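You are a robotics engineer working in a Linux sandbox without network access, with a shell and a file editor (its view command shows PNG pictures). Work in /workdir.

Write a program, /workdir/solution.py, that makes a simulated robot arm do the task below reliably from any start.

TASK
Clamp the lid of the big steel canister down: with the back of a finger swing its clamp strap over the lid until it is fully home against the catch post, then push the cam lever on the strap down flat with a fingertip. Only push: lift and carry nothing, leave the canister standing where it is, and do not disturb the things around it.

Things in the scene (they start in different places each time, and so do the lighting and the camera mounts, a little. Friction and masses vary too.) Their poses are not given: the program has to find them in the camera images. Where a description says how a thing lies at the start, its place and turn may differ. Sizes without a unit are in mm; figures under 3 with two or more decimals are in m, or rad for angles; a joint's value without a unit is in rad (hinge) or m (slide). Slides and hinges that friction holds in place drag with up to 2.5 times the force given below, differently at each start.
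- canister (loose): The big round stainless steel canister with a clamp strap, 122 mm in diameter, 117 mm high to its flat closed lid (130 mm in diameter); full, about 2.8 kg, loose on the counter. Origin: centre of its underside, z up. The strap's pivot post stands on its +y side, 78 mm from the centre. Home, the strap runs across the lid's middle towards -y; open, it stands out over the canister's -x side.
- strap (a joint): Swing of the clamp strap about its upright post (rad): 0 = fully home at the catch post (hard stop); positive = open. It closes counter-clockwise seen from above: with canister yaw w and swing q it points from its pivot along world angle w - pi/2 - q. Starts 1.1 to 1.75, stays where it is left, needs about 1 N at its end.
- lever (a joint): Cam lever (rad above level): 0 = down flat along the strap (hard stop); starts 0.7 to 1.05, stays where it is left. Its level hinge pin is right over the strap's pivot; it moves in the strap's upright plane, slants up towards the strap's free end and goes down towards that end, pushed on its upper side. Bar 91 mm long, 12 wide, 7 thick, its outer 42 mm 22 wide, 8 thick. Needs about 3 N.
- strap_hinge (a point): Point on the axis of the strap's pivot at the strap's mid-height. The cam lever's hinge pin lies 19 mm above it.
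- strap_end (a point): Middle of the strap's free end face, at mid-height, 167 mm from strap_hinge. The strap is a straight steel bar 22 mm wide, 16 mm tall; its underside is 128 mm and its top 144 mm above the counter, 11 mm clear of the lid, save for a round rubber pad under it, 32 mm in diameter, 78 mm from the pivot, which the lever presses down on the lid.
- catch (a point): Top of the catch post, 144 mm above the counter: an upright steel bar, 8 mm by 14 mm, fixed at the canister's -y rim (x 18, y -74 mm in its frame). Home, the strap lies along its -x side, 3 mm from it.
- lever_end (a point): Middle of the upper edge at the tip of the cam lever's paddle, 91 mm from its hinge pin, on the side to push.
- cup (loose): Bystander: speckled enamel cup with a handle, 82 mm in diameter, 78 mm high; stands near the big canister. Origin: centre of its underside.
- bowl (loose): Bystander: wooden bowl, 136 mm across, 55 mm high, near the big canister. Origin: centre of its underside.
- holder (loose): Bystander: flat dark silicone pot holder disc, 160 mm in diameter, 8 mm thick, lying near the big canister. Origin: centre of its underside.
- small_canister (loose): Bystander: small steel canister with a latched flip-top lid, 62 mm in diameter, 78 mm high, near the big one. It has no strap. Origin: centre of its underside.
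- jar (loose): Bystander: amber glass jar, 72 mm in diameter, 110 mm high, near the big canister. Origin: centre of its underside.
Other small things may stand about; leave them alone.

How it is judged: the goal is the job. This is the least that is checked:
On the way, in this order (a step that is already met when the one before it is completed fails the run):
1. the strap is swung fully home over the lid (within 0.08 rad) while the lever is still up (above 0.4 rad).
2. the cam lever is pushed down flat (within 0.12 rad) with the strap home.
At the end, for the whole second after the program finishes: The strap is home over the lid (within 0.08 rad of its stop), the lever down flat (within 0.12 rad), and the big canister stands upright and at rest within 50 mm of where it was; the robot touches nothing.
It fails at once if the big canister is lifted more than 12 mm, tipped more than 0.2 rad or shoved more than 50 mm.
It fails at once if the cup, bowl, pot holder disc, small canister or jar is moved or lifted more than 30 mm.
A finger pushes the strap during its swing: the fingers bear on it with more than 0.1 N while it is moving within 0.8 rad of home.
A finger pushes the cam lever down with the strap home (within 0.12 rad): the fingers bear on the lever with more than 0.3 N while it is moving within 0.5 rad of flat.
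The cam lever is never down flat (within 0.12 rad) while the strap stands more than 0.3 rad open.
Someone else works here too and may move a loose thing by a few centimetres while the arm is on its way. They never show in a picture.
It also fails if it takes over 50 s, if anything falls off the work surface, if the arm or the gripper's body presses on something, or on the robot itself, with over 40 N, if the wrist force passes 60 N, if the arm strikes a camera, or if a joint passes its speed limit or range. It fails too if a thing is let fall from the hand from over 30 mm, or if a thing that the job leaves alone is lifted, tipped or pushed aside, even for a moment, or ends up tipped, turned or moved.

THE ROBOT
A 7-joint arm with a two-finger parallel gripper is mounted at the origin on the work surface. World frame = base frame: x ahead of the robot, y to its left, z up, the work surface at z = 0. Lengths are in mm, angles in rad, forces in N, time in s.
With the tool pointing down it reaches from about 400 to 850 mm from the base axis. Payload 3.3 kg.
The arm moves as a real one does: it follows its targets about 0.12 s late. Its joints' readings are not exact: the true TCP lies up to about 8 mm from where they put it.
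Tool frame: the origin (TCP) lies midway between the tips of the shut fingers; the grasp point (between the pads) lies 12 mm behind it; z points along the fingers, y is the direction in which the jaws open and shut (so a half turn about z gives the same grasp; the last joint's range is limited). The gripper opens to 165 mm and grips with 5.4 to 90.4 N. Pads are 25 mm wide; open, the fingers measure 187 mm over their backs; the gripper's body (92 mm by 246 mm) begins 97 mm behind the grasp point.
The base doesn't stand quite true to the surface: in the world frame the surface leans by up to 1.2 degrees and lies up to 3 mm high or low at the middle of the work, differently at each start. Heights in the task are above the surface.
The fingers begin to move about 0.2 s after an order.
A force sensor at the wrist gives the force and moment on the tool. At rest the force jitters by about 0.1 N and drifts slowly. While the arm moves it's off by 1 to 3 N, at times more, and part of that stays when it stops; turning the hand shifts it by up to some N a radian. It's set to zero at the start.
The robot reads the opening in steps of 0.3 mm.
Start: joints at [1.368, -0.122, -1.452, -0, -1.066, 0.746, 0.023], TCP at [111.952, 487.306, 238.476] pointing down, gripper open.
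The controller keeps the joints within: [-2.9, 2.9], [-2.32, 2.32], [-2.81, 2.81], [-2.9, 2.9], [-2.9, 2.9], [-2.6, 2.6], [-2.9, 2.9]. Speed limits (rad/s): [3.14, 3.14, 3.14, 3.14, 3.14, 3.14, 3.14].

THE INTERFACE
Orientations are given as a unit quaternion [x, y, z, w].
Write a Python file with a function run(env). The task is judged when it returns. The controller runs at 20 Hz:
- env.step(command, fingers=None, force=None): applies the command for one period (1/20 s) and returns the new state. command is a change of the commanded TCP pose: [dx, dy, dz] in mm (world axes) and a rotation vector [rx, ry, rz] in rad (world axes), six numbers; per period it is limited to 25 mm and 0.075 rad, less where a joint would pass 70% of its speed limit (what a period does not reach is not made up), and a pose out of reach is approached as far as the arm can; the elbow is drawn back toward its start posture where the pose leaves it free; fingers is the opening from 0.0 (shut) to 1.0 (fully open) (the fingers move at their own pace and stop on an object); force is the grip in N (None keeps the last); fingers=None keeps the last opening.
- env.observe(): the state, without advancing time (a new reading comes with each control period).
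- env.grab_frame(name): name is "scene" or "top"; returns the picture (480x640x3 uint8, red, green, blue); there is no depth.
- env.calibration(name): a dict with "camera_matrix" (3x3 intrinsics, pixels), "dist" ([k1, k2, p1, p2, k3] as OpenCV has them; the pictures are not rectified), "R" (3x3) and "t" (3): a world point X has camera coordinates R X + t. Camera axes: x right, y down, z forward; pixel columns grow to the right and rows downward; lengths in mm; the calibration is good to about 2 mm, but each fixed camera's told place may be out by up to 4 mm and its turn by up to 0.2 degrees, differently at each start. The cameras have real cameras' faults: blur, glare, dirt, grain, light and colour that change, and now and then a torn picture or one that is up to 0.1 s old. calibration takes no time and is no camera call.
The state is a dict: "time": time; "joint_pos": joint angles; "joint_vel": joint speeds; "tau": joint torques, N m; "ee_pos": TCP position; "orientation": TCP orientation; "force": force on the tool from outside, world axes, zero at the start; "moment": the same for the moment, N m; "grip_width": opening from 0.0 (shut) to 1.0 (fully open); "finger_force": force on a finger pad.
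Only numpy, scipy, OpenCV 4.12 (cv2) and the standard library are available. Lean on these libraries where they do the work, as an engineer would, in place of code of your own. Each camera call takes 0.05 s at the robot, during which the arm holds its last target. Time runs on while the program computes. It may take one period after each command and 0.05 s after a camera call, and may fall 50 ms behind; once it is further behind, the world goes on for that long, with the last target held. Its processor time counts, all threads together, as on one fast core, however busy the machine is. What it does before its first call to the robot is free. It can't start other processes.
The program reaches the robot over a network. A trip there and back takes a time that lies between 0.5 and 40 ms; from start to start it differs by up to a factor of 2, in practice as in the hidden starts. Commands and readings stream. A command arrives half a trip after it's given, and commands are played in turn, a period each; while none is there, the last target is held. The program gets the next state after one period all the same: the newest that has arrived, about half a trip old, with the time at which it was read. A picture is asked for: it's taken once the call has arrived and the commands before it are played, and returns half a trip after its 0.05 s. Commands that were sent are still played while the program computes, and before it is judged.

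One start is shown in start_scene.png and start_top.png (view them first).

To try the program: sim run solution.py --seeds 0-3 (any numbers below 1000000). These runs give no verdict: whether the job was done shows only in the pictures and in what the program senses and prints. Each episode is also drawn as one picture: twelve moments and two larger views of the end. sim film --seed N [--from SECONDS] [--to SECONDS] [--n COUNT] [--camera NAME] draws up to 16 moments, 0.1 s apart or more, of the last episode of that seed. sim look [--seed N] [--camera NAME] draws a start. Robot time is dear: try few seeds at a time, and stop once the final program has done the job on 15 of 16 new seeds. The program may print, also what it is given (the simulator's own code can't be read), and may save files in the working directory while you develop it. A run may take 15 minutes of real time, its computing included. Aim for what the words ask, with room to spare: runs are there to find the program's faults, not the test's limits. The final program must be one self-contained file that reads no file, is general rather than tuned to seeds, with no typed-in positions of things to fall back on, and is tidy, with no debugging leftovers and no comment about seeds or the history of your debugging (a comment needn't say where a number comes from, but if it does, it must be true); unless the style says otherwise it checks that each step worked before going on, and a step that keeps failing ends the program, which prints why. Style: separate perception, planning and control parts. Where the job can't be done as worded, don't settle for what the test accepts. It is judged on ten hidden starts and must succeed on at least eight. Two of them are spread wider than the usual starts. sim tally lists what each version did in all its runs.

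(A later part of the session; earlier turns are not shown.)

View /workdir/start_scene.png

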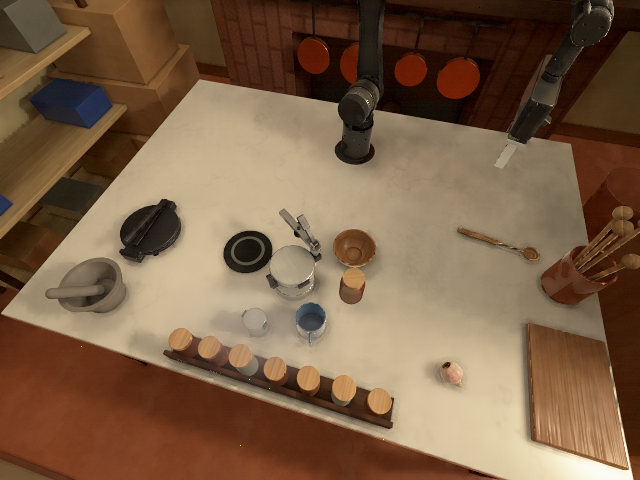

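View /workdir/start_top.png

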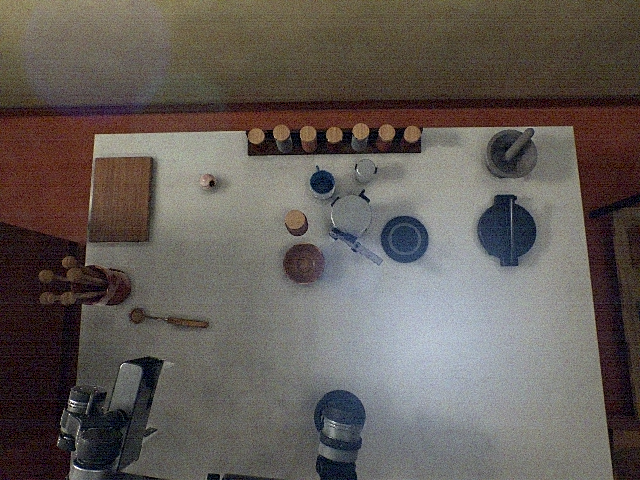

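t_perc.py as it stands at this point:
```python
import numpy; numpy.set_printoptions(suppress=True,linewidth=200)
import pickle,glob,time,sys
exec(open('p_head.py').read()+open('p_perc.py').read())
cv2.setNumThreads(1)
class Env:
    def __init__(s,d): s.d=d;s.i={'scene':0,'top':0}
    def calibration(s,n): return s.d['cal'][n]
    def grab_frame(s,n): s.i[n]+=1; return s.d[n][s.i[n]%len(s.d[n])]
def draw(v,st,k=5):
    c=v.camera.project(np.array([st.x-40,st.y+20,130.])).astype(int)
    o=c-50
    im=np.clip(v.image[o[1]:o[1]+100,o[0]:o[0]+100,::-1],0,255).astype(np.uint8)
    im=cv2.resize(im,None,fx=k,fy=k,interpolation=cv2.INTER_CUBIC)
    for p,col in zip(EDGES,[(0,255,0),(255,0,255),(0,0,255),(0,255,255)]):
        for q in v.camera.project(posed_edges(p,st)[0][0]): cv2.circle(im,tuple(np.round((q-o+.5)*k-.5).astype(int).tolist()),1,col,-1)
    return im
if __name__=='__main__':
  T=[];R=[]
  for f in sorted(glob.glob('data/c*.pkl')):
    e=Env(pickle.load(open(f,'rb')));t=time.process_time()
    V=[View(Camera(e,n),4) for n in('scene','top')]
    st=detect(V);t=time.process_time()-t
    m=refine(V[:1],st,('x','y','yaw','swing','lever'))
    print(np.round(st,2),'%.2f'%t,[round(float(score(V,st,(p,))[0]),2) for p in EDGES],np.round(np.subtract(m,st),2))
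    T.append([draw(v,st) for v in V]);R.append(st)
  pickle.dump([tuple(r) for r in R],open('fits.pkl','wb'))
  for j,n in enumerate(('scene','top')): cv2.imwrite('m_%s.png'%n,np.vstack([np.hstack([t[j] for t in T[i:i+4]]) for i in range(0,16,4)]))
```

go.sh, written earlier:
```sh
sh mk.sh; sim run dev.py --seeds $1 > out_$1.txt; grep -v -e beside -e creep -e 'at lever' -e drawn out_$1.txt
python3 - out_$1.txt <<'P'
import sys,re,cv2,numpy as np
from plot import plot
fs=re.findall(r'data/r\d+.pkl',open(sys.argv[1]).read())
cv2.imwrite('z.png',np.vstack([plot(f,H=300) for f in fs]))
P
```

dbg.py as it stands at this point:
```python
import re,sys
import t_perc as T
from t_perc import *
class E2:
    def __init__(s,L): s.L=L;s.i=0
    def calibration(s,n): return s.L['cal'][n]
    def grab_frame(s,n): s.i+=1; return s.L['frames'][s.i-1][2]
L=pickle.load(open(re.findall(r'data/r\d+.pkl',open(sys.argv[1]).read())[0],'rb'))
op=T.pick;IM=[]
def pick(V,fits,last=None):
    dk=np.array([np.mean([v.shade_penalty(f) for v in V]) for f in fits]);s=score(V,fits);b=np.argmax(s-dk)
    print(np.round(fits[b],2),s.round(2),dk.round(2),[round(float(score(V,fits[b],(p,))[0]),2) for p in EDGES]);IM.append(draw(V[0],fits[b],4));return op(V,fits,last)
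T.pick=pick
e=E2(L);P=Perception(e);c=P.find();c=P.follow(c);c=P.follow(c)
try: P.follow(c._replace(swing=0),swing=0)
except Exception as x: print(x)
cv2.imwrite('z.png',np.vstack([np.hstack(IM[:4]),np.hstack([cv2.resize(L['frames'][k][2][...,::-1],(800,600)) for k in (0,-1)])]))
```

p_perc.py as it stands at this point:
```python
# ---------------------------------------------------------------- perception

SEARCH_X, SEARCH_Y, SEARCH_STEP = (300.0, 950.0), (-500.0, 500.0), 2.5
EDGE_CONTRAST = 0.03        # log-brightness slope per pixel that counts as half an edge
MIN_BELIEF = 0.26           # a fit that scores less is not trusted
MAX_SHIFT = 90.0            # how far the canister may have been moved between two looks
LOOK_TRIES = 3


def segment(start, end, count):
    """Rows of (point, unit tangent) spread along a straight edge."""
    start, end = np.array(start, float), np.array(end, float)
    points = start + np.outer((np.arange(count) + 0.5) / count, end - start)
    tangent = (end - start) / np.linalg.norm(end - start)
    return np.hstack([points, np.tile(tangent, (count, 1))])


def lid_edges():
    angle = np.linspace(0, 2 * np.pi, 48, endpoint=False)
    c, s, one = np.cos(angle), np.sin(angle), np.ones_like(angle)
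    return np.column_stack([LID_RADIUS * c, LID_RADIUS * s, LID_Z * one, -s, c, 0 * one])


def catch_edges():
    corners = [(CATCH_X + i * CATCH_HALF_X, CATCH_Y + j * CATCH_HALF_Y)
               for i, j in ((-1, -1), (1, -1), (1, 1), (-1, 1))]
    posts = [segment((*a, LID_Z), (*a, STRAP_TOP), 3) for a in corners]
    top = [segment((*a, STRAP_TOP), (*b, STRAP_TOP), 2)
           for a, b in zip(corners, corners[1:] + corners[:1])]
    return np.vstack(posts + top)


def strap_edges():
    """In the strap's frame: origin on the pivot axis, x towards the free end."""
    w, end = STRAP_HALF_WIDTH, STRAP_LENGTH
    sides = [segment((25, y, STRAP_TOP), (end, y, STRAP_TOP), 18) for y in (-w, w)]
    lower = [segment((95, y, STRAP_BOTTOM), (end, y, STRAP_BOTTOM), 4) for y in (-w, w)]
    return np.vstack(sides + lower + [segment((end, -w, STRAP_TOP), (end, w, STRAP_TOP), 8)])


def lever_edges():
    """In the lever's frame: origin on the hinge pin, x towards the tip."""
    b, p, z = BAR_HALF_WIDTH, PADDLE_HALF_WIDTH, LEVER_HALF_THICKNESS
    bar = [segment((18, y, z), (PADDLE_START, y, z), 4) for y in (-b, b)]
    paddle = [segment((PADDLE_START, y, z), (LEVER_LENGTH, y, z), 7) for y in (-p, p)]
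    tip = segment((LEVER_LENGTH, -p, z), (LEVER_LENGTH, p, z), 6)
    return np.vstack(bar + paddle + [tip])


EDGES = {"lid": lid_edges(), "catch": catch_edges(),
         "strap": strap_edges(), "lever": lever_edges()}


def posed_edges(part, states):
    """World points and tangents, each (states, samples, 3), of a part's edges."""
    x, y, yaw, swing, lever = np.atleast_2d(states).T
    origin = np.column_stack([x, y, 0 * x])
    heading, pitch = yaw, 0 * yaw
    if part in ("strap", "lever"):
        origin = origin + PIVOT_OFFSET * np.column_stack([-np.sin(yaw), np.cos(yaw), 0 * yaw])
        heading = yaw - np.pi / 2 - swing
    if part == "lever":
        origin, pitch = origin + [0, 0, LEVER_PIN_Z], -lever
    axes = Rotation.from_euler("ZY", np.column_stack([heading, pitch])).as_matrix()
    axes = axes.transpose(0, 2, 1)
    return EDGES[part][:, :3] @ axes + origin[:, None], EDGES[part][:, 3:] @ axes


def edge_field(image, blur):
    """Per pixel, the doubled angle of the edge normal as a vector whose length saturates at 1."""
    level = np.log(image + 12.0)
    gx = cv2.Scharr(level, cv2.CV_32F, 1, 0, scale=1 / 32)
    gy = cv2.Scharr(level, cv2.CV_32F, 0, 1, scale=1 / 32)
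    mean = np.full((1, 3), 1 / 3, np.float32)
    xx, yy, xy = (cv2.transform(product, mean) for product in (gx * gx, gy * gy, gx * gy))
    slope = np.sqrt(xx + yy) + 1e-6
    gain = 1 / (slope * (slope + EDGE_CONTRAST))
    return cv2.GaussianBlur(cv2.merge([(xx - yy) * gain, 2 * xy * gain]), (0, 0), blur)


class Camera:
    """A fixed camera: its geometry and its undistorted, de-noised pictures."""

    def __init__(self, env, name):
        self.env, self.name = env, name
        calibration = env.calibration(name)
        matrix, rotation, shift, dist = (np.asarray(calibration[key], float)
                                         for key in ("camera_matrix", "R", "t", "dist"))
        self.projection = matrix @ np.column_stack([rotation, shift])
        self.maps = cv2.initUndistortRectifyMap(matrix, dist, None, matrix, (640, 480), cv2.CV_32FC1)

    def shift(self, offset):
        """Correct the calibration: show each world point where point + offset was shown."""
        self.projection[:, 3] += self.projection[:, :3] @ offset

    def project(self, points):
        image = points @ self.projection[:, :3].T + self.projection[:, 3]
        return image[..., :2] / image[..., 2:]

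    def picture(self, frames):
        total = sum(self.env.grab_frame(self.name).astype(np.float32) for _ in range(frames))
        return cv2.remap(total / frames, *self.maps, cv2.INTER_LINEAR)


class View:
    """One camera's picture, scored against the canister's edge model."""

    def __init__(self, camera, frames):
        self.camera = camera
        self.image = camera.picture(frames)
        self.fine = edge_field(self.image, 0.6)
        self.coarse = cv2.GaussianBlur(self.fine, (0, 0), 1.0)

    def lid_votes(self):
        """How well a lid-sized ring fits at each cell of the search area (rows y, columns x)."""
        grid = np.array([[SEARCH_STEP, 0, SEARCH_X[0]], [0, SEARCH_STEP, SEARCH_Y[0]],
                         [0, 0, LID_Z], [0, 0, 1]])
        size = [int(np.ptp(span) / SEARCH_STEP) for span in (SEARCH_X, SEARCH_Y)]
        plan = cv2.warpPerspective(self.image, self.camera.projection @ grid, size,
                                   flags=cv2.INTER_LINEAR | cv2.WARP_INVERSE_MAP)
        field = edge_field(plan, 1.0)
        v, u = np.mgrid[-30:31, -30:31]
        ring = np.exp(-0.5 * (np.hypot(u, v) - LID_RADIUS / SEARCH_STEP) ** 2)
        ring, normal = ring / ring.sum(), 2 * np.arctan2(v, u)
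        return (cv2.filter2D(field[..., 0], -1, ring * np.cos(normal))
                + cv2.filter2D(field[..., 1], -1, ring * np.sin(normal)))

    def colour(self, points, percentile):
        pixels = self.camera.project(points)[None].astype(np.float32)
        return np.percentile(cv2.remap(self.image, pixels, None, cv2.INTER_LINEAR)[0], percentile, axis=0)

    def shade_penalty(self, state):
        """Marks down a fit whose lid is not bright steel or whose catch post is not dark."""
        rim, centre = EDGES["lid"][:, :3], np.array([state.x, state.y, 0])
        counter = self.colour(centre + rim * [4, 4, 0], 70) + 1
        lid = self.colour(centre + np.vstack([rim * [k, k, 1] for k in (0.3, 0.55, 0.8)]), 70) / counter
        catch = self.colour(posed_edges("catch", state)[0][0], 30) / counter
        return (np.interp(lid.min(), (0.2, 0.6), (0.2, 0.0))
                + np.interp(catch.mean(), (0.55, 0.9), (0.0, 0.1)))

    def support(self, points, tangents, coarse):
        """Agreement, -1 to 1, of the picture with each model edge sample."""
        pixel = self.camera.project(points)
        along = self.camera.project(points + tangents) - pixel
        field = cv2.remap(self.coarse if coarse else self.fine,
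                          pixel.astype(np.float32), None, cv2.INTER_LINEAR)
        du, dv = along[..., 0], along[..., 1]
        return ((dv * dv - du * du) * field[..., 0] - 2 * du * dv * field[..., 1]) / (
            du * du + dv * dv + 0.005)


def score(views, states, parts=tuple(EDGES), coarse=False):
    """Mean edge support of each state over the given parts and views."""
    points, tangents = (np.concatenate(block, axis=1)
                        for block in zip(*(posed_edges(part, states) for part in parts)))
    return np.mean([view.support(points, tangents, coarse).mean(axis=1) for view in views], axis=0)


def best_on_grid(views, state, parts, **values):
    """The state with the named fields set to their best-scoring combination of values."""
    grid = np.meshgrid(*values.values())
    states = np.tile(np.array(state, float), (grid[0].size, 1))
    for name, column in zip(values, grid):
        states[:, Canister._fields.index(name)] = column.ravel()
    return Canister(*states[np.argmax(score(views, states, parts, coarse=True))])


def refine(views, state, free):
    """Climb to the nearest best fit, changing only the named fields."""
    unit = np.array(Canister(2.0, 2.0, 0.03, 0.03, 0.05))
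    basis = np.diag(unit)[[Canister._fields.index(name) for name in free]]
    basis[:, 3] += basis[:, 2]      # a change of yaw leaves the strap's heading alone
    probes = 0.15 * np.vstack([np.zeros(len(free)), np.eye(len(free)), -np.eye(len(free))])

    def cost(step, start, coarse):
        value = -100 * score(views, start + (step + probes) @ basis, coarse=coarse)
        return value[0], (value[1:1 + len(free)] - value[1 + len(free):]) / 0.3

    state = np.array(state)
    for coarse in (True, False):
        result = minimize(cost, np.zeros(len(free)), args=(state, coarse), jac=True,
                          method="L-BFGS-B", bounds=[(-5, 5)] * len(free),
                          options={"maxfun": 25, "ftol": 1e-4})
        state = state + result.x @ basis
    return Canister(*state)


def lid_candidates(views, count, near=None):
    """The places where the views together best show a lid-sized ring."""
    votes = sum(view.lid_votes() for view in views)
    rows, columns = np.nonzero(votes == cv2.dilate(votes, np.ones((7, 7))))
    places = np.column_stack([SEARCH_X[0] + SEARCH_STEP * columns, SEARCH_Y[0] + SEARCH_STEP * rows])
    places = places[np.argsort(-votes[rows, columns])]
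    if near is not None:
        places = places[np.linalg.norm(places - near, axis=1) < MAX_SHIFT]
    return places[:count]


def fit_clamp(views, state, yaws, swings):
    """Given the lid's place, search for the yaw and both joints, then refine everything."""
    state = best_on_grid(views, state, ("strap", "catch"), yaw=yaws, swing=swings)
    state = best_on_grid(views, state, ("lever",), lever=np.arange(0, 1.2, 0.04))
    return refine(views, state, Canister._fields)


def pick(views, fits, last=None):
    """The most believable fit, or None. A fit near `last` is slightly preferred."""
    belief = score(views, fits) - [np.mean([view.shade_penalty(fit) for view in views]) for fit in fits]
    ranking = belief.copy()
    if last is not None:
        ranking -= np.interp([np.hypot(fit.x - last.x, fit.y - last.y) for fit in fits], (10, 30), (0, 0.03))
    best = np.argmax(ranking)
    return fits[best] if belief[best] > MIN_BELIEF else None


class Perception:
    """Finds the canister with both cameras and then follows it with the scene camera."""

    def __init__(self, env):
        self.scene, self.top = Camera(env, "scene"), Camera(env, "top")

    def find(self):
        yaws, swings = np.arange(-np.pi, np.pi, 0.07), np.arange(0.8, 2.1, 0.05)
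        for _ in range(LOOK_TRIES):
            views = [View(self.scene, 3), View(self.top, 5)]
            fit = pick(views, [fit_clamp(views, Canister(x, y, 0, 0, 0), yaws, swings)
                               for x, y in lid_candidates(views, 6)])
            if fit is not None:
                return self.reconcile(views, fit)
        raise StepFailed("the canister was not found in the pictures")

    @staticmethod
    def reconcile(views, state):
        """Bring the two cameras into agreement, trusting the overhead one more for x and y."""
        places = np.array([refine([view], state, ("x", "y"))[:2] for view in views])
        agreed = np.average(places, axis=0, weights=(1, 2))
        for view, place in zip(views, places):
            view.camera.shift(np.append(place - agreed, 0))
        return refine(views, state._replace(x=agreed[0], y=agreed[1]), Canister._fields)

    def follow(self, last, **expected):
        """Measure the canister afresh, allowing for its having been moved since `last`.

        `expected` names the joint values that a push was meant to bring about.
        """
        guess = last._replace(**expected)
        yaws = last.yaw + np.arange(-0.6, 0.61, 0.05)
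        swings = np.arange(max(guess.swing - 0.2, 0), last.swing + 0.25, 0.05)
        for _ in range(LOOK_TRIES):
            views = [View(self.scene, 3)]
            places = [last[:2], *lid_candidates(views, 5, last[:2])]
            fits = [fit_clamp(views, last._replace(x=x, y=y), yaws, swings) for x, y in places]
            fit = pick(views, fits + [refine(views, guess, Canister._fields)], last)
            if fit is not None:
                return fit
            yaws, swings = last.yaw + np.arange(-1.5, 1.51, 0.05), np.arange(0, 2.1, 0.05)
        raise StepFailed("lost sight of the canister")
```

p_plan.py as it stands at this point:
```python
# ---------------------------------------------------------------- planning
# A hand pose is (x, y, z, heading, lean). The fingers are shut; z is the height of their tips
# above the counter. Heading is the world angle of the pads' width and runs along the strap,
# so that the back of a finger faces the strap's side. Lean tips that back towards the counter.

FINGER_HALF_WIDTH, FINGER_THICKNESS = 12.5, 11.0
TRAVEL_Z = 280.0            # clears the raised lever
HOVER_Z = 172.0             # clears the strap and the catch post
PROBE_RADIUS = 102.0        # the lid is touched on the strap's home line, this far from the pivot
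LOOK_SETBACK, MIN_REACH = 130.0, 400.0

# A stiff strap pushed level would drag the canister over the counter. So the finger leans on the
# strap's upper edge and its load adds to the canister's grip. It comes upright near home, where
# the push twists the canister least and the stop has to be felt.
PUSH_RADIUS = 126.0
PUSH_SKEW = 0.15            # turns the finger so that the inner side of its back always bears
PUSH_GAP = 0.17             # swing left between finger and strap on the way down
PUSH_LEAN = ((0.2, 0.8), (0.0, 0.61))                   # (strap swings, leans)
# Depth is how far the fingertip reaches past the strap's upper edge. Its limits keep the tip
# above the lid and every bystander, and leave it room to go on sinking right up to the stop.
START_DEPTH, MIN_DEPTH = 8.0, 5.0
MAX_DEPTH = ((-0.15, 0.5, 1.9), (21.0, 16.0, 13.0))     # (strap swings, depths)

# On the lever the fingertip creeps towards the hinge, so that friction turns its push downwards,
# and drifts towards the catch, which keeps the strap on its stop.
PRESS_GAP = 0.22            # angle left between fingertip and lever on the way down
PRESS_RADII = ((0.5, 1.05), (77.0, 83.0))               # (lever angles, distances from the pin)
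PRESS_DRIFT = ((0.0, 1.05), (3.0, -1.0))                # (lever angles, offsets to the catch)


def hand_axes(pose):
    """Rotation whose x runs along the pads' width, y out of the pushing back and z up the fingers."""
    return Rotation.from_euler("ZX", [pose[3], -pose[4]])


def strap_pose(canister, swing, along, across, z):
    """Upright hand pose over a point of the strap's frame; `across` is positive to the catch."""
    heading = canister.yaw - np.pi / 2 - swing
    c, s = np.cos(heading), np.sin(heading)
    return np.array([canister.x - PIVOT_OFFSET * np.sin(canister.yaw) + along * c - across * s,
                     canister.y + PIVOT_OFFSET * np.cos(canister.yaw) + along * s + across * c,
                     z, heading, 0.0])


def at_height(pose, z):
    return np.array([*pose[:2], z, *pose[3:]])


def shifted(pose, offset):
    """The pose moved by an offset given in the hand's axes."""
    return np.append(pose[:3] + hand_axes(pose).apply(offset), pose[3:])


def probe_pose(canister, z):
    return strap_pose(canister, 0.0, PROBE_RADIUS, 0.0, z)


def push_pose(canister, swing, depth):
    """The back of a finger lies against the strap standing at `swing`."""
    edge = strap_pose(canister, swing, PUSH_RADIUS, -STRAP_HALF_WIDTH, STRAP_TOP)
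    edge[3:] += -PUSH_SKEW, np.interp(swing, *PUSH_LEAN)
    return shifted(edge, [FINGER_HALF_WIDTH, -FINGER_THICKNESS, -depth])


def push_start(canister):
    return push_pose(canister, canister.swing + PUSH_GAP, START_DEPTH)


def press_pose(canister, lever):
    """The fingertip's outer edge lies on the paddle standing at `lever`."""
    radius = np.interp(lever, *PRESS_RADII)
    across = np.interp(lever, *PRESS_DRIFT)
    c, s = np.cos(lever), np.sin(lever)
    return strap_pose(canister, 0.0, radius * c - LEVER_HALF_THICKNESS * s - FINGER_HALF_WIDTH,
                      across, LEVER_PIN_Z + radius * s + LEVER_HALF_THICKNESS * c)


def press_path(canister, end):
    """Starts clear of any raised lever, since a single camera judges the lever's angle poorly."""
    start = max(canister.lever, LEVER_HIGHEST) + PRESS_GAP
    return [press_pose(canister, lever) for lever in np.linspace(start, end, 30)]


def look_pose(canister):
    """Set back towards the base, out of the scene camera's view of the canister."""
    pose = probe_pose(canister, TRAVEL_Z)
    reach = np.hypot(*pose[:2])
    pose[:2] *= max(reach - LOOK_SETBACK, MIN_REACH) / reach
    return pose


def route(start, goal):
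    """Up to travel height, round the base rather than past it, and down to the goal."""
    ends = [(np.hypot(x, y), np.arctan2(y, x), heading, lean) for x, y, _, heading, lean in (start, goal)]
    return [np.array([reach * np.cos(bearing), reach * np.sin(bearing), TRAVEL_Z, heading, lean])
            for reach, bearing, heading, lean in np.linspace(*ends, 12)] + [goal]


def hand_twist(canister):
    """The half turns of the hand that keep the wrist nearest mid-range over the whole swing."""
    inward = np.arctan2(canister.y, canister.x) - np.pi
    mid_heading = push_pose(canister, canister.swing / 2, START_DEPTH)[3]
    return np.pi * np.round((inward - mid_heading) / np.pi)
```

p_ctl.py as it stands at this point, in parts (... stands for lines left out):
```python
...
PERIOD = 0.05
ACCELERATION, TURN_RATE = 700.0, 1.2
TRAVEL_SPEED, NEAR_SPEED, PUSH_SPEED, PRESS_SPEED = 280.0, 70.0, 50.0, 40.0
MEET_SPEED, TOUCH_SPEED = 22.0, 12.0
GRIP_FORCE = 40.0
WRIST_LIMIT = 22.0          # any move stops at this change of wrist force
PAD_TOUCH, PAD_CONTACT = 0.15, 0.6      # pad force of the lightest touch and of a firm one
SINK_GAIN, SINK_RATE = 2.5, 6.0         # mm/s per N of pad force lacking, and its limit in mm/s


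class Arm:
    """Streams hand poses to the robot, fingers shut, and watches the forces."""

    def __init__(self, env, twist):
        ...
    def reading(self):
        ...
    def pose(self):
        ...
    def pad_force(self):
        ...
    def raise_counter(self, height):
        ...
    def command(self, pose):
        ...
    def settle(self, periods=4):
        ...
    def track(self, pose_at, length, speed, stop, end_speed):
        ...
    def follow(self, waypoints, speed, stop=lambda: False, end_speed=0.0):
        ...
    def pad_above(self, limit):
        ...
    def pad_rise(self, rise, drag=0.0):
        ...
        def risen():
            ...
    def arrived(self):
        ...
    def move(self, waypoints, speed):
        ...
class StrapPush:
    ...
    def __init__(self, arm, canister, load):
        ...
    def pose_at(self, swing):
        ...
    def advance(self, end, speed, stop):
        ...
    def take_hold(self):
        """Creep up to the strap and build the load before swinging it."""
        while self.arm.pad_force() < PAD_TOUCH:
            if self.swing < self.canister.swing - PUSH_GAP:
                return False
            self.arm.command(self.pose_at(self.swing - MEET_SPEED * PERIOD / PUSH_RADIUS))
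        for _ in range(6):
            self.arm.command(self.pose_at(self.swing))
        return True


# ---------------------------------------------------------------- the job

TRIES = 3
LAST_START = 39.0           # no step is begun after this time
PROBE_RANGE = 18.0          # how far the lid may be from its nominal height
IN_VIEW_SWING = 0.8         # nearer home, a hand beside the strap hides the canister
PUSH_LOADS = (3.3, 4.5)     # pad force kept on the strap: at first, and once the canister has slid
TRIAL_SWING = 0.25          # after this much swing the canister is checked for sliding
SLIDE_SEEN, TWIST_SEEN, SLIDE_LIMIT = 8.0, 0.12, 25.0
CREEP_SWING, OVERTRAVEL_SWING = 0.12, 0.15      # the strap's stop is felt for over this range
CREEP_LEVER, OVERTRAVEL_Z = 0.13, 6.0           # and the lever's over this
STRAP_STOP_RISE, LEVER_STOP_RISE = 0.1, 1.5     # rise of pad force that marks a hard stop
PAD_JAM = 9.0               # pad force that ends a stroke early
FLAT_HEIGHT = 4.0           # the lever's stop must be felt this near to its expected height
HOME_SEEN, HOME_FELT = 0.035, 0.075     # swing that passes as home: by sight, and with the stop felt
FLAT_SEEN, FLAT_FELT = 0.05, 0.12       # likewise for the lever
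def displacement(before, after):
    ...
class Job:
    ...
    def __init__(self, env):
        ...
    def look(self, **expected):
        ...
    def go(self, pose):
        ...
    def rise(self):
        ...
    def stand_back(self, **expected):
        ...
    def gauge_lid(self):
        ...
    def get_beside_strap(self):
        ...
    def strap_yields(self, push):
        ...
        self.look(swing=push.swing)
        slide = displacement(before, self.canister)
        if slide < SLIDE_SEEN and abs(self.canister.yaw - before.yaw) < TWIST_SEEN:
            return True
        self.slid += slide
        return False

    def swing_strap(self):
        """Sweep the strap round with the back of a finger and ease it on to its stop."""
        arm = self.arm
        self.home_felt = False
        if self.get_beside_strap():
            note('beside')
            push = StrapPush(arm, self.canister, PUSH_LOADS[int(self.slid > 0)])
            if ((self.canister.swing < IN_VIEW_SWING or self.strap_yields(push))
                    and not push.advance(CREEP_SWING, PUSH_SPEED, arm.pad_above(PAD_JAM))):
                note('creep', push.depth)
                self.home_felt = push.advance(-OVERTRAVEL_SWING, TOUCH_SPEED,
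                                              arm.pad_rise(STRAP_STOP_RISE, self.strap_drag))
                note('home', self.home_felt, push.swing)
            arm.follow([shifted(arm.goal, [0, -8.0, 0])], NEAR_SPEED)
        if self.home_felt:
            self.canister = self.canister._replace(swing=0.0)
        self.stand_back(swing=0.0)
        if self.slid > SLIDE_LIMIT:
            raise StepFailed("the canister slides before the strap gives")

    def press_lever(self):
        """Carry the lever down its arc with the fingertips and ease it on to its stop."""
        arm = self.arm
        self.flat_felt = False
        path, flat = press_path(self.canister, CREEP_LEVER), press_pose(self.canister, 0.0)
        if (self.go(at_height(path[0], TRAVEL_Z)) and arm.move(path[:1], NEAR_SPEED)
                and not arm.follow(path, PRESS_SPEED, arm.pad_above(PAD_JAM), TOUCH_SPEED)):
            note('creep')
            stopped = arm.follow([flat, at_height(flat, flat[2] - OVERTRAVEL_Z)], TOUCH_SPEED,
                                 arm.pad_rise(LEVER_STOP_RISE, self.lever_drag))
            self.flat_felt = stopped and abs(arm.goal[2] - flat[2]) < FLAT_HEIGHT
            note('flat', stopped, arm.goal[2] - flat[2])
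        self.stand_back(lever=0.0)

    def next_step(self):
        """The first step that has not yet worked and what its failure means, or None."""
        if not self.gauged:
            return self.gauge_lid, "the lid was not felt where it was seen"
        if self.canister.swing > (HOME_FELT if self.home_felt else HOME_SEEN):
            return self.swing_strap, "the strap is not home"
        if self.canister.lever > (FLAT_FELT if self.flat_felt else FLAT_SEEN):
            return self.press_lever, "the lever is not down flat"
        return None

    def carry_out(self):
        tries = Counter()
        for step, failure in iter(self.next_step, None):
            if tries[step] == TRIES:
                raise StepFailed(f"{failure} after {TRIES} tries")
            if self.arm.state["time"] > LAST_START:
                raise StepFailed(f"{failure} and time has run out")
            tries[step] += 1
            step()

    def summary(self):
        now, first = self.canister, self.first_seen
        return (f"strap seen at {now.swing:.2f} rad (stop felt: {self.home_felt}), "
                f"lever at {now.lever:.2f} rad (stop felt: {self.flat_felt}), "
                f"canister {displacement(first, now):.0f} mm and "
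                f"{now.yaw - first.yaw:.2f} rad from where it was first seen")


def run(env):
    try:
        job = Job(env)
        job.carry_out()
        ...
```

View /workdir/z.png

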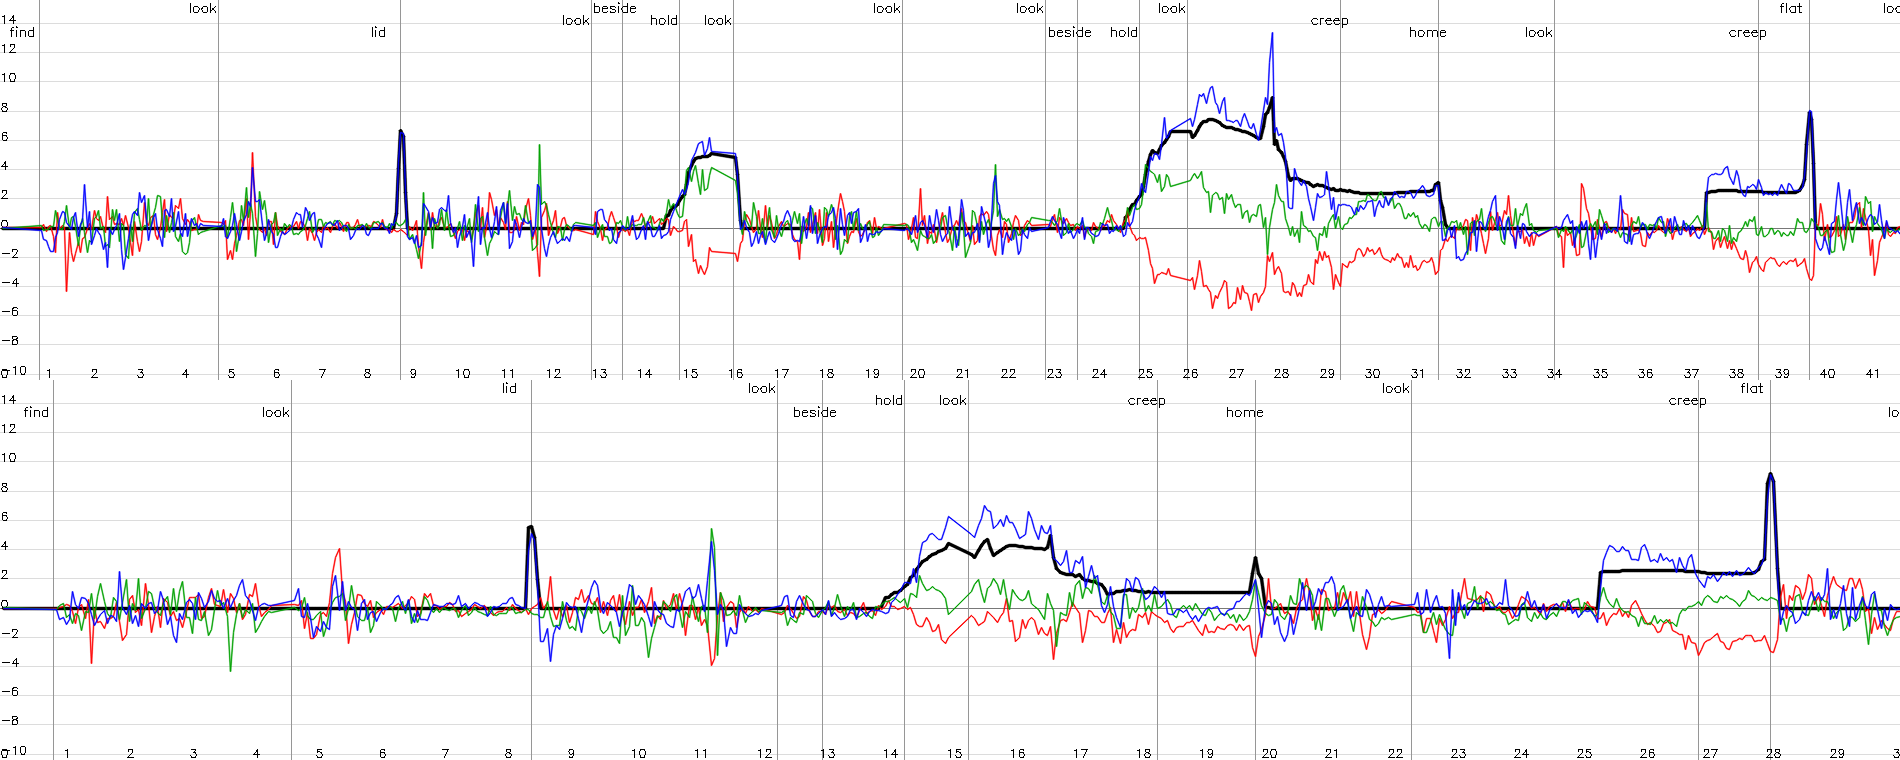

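```bash
cd /workdir; cat > dbg.py <<'E'
import re,sys
import t_perc as T
from t_perc import *
class E2:
    def __init__(s,L): s.L=L;s.i=0
    def calibration(s,n): return s.L['cal'][n]
    def grab_frame(s,n): s.i+=1; return s.L['frames'][s.i-1][2]
rows=[]
for f in [f for a in sys.argv[1:] for f in re.findall(r'data/r\d+.pkl',open(a).read())]:
    L=pickle.load(open(f,'rb'));e=E2(L);P=Perception(e);c=P.find();c=P.follow(c);i=e.i;c=P.follow(c);e.i=i;a=draw(View(P.scene,3),c,4)
    i=e.i;d=P.follow(c,swing=c.swing-.25);e.i=i;V=[View(P.scene,3)];r=refine(V,c._replace(swing=c.swing-.25),Canister._fields)
    print(np.round(c,2),np.round(d,2),np.round(r,2),score(V,[d,r]).round(2))
    rows.append(np.vstack([a,draw(V[0],d,4),draw(V[0],r,4)]))
cv2.imwrite('z.png',np.hstack(rows[:5]))
E
python3 dbg.py out_102,2.txt
```

View /workdir/z.png

```text
[600.77 -24.2   -0.26   1.78   0.9 ] [606.63 -33.18  -0.19   1.67   0.79] [606.63 -33.18  -0.19   1.67   0.79] [0.43 0.43]
[597.84  27.78  -0.4    1.54   1.03] [598.48  32.97  -0.39   1.1    0.04] [600.92  27.79  -0.45   1.28   0.91] [0.4  0.36]
```

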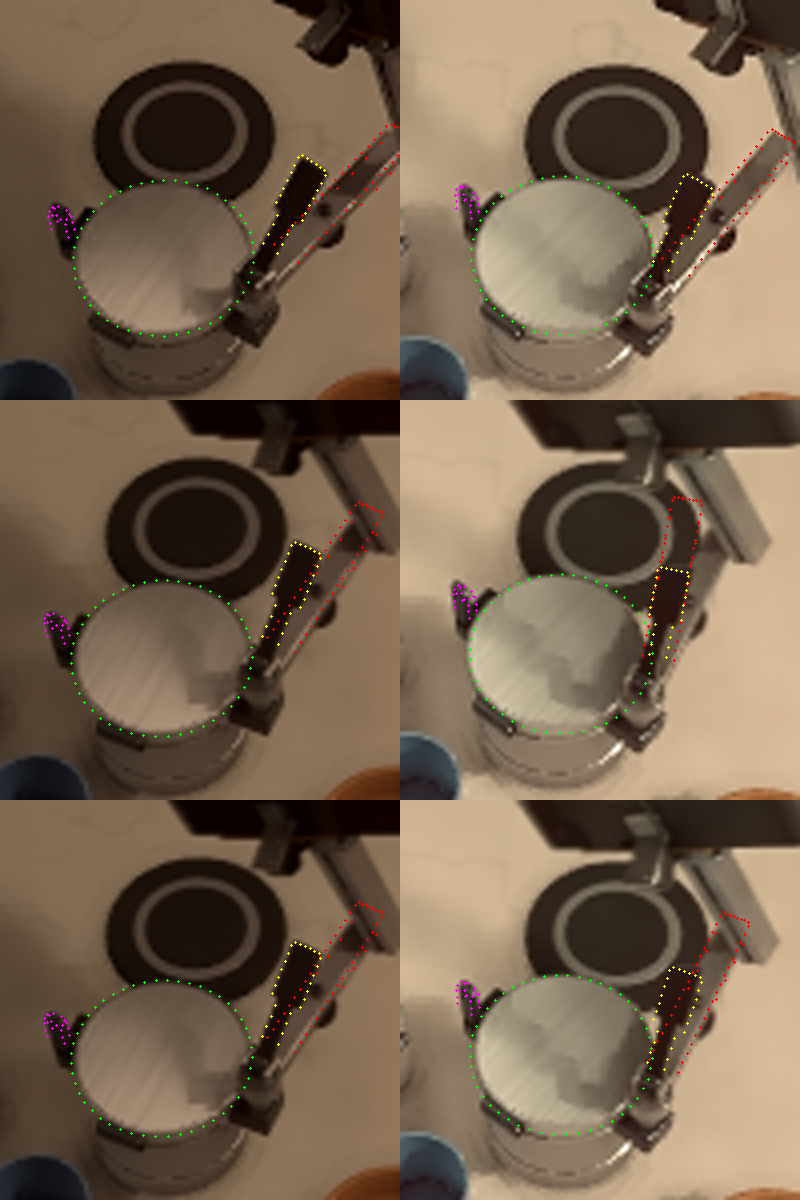

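```bash
cd /workdir; python3 - <<'E'
s=open('p_perc.py').read()
a=s.index('def fit_clamp');b=s.index('def pick(')
s=s[:a]+'''def fit_clamp(views, state, yaws, swings, levers):
    """Given the lid's place, search the given yaws and joint values, then refine the fit."""
    state = best_on_grid(views, state, ("strap", "catch"), yaw=yaws, swing=swings)
    return fit_lever(views, state, levers)


def fit_lever(views, state, levers):
    """Search the given lever angles and refine the other fields, twice in turn."""
    for _ in range(2):
        state = best_on_grid(views, state, ("lever",), lever=levers)
        state = refine(views, state, ("x", "y", "yaw", "swing"))
    return state


'''+s[b:]
s=s.replace("np.arange(0.8, 2.1, 0.05)\n","np.arange(0.8, 2.1, 0.05)\n        levers = np.arange(0.5, 1.25, 0.03)\n").replace("Canister(x, y, 0, 0, 0), yaws, swings)","Canister(x, y, 0, 0, 0), yaws, swings, levers)")
a=s.index('    def follow(')
s=s[:a]+'''    def follow(self, last, **expected):
        """Measure the canister afresh, allowing for its having been moved since `last`.

        `expected` names the joint values that a push was meant to bring about. A lever that
        has not been pushed keeps its angle, which one camera alone judges poorly.
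        """
        guess, pressed = last._replace(**expected), "lever" in expected
        yaws = last.yaw + np.arange(-0.6, 0.61, 0.05)
        swings = np.arange(max(guess.swing - 0.2, 0), last.swing + 0.25, 0.05)
        levers = np.arange(-0.09, 1.2, 0.03) if pressed else last.lever + np.arange(-0.09, 0.1, 0.03)
        for _ in range(LOOK_TRIES):
            views = [View(self.scene, 3)]
            places = [last[:2], *lid_candidates(views, 5, last[:2])]
            fits = [fit_clamp(views, last._replace(x=x, y=y), yaws, swings, levers) for x, y in places]
            fit = pick(views, fits + [fit_lever(views, guess, levers)], last)
            if fit is not None:
                return fit if pressed else fit._replace(lever=last.lever)
            yaws, swings = last.yaw + np.arange(-1.5, 1.51, 0.05), np.arange(0, 2.1, 0.05)
        raise StepFailed("lost sight of the canister")


'''
open('p_perc.py','w').write(s)

s=open('p_plan.py').read()
s=s.replace("PUSH_LEAN = ((0.2, 0.8), (0.0, 0.61))                   # (strap swings, leans)","PUSH_LEAN, LEAN_SWINGS = 0.61, (0.13, 0.95)             # the lean fades out over these swings")
s=s.replace("    edge[3:] += -PUSH_SKEW, np.interp(swing, *PUSH_LEAN)","    edge[3:] += -PUSH_SKEW, PUSH_LEAN * np.sin(np.interp(swing, LEAN_SWINGS, (0, np.pi / 2))) ** 2")
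s=s.replace("(21.0, 16.0, 13.0))","(22.0, 18.0, 16.0))")
s=s.replace("Starts clear of any raised lever, since a single camera judges the lever's angle poorly.","Down the lever's arc to `end`, starting clear of the highest that it may stand.")
open('p_plan.py','w').write(s)

s=open('p_ctl.py').read()
s=s.replace("SINK_GAIN, SINK_RATE = 2.5, 6.0  ","SINK_GAIN, SINK_RATE = 5.0, 10.0 ")
s=s.replace('''        for _ in range(6):
            self.arm.command(self.pose_at(self.swing))
''','''        for _ in range(18):
            if self.arm.pad_force() < 0.7 * self.load:
                self.arm.command(self.pose_at(self.swing))
''')
s=s.replace("(3.3, 4.5)","(3.8, 4.8)")
s=s.replace("LAST_START = 39.0           # no step is begun after this time","DEADLINE = 49.0             # no step is begun that would not be over by this time")
a=s.index('    def swing_strap');b=s.index('    def summary')
s=s[:a]+'''    def swing_strap(self):
        """Sweep the strap round with the back of a finger and ease it on to its stop."""
        arm = self.arm
        self.home_felt = False
        if not self.get_beside_strap():
            self.stand_back()
            return
        note('beside')
        push = StrapPush(arm, self.canister, PUSH_LOADS[int(self.slid > 0)])
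        yielded = self.canister.swing < IN_VIEW_SWING or self.strap_yields(push)
        if yielded and not push.advance(CREEP_SWING, PUSH_SPEED, arm.pad_above(PAD_JAM)):
            note('creep', push.depth)
            self.strap_drag = self.strap_drag or 0.9 * arm.pad_force()
            self.home_felt = push.advance(-OVERTRAVEL_SWING, TOUCH_SPEED,
                                          arm.pad_rise(STRAP_STOP_RISE, self.strap_drag))
            note('home', self.home_felt, push.swing)
        arm.follow([shifted(arm.goal, [0, -8.0, 0])], NEAR_SPEED)
        self.rise()
        if self.slid > SLIDE_LIMIT:
            raise StepFailed("the canister slides before the strap gives")
        if self.home_felt:
            self.canister = self.canister._replace(swing=0.0)
        if yielded:
            self.stand_back(swing=0.0)

    def press_lever(self):
        """Carry the lever down its arc with the fingertips and ease it on to its stop."""
        arm = self.arm
        self.flat_felt = False
        path, flat = press_path(self.canister, CREEP_LEVER), press_pose(self.canister, 0.0)
        if (self.go(at_height(path[0], TRAVEL_Z)) and arm.move(path[:1], NEAR_SPEED)
                and not arm.follow(path, PRESS_SPEED, arm.pad_above(PAD_JAM), TOUCH_SPEED)):
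            note('creep')
            self.lever_drag = self.lever_drag or 0.9 * arm.pad_force()
            stopped = arm.follow([flat, at_height(flat, flat[2] - OVERTRAVEL_Z)], TOUCH_SPEED,
                                 arm.pad_rise(LEVER_STOP_RISE, self.lever_drag))
            self.flat_felt = stopped and abs(arm.goal[2] - flat[2]) < FLAT_HEIGHT
            note('flat', stopped, arm.goal[2] - flat[2])
        self.stand_back(lever=0.0)

    def next_step(self):
        """The first step that has not yet worked, its rough duration and its failure; or None."""
        if not self.gauged:
            return self.gauge_lid, 8.0, "the lid was not felt where it was seen"
        if self.canister.swing > (HOME_FELT if self.home_felt else HOME_SEEN):
            return self.swing_strap, 9.0 + 3.0 * self.canister.swing, "the strap is not home"
        if self.canister.lever > (FLAT_FELT if self.flat_felt else FLAT_SEEN):
            return self.press_lever, 8.0, "the lever is not down flat"
        return None

    def carry_out(self):
        tries = Counter()
        for step, duration, failure in iter(self.next_step, None):
            if tries[step] == TRIES:
                raise StepFailed(f"{failure} after {TRIES} tries")
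            if self.arm.state["time"] + duration > DEADLINE:
                raise StepFailed(f"{failure} and time has run out")
            tries[step] += 1
            step()

'''+s[b:]
open('p_ctl.py','w').write(s)
E
python3 dbg.py out_102,2.txt; sed -i '/^IM/d; s/^if IM.*//' margin.py; OMP_NUM_THREADS=1 python3 margin.py | tail -3; sh go.sh 102,0,1,7
```

View /workdir/z.png

```text
[600.88 -24.32  -0.26   1.77   0.8 ] [607.11 -32.8   -0.18   1.68   0.8 ] [607.04 -33.3   -0.19   1.67   0.78] [0.43 0.43]
[597.94  27.57  -0.4    1.54   0.97] [599.16  33.07  -0.38   1.11   0.97] [600.88  27.43  -0.45   1.28   0.9 ] [0.38 0.36]
time [1.13099296 0.48454914] err [2.02075598 1.58478469 0.04033183 0.03460054 0.06      ] 132
2 true min 0.37 false max 0.24 dark max 0.00 [0.19 0.19 0.19 0.2  0.2  0.2  0.22 0.23]
1 true min 0.36 false max 0.37 dark max 0.04 [0.03 0.03 0.04 0.05 0.06 0.06 0.06 0.06]
seed 102: ran (34.78 s, 1.61 s of it while the program computed)
  peaks (forces smoothed over 0.04 s; joint_speed as a share of its limit): {'wrist_N': 9.99, 'joint_speed': 0.41}
    0.87 find [601.12 -24.08  -0.32   1.72   0.8 ]
    4.84 look [602.72 -23.38  -0.27   1.75   0.8 ]
    8.84 lid [597.1  -46.88 118.96  -1.84  -0.  ]
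    13.13 look [600.93 -24.11  -0.26   1.77   0.8 ]
    15.68 hold 0.004126984126984645 16.18481318785571
    16.82 look [605.61 -27.61  -0.19   1.64   0.8 ]
    20.42 creep 20.33846153846154
    22.82 home True -0.10380952380952413
    25.40 look [606.51 -27.01  -0.18   0.01   0.8 ]
    29.90 creep
    31.00 flat True 0.30202614821968155
    33.42 look [606.56 -27.64  -0.18   0.02  -0.03]
    Done: strap seen at 0.02 rad (stop felt: True), lever at -0.03 rad (stop felt: True), canister 7 mm and 0.14 rad from where it was first seen.
    data/r1799217475521841757.pkl
seed 0: ran (32.75 s, 1.77 s of it while the program computed)
  peaks (forces smoothed over 0.04 s; joint_speed as a share of its limit): {'wrist_N': 10.68, 'joint_speed': 0.38}
    1.02 find [ 618.49 -116.66   -0.62    1.18    0.91]
    5.28 look [ 618.2  -117.     -0.61    1.19    0.91]
    9.08 lid [ 605.5  -136.27  122.43   -2.19   -0.  ]
    12.88 look [ 618.06 -116.04   -0.62    1.17    0.91]
    15.63 hold -0.03079365079365015 16.285122516907354
    16.76 look [ 621.22 -115.35   -0.63    0.93    0.91]
    18.76 creep 20.338461538461537
    20.61 home True -0.05142857142857149
    23.18 look [ 619.03 -116.74   -0.59    0.02    0.91]
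    27.73 creep
    28.98 flat True 0.20732186141100328
    31.45 look [ 619.11 -116.71   -0.59    0.02    0.  ]
    Done: strap seen at 0.02 rad (stop felt: True), lever at 0.00 rad (stop felt: True), canister 1 mm and 0.03 rad from where it was first seen.
    data/r1799217476942219886.pkl
seed 1: ran (32.86 s, 1.68 s of it while the program computed)
  peaks (forces smoothed over 0.04 s; joint_speed as a share of its limit): {'wrist_N': 13.89, 'joint_speed': 0.39}
    1.01 find [650.47  64.78   0.65   1.47   0.9 ]
    4.88 look [652.09  65.28   0.68   1.5    0.9 ]
    8.97 lid [668.21  47.08 119.35  -0.89   0.  ]
    13.03 look [651.94  65.24   0.68   1.5    0.9 ]
    15.68 hold -0.09190476190476105 12.308046896776794
    16.77 look [652.76  64.59   0.74   1.34   0.9 ]
    19.43 creep 20.33846153846154
    21.12 home True -0.037142857142857505
    23.83 look [654.06  66.3    0.71   0.     0.9 ]
    28.08 creep
    29.28 flat True 0.12932872250860328
    31.56 look [653.13  66.3    0.73   0.01  -0.09]
    Done: strap seen at 0.01 rad (stop felt: True), lever at -0.09 rad (stop felt: True), canister 3 mm and 0.08 rad from where it was first seen.
    data/r1799217480072984189.pkl
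seed 7: ran (30.54 s, 1.7 s of it while the program computed)
  peaks (forces smoothed over 0.04 s; joint_speed as a share of its limit): {'wrist_N': 10.69, 'joint_speed': 0.35}
    1.00 find [475.89 202.51  -0.39   1.12   0.71]
    4.17 look [476.48 202.5   -0.37   1.14   0.71]
    7.72 lid [468.76 180.57 124.44  -1.94  -0.  ]
    11.50 look [476.55 202.36  -0.38   1.14   0.71]
    14.20 hold -0.022063492063491452 17.0
    15.32 look [476.79 202.22  -0.38   0.9    0.71]
    17.27 creep 20.338461538461537
    18.77 home True -0.01809523809523808
    21.10 look [478.72 200.98  -0.35   0.04   0.71]
    25.65 creep
    26.90 flat True 0.5801408701181003
    29.24 look [477.55 201.72  -0.33   0.04  -0.06]
    Done: strap seen at 0.04 rad (stop felt: True), lever at -0.06 rad (stop felt: True), canister 2 mm and 0.06 rad from where it was first seen.
    data/r1799217475834969068.pkl
4 run
```

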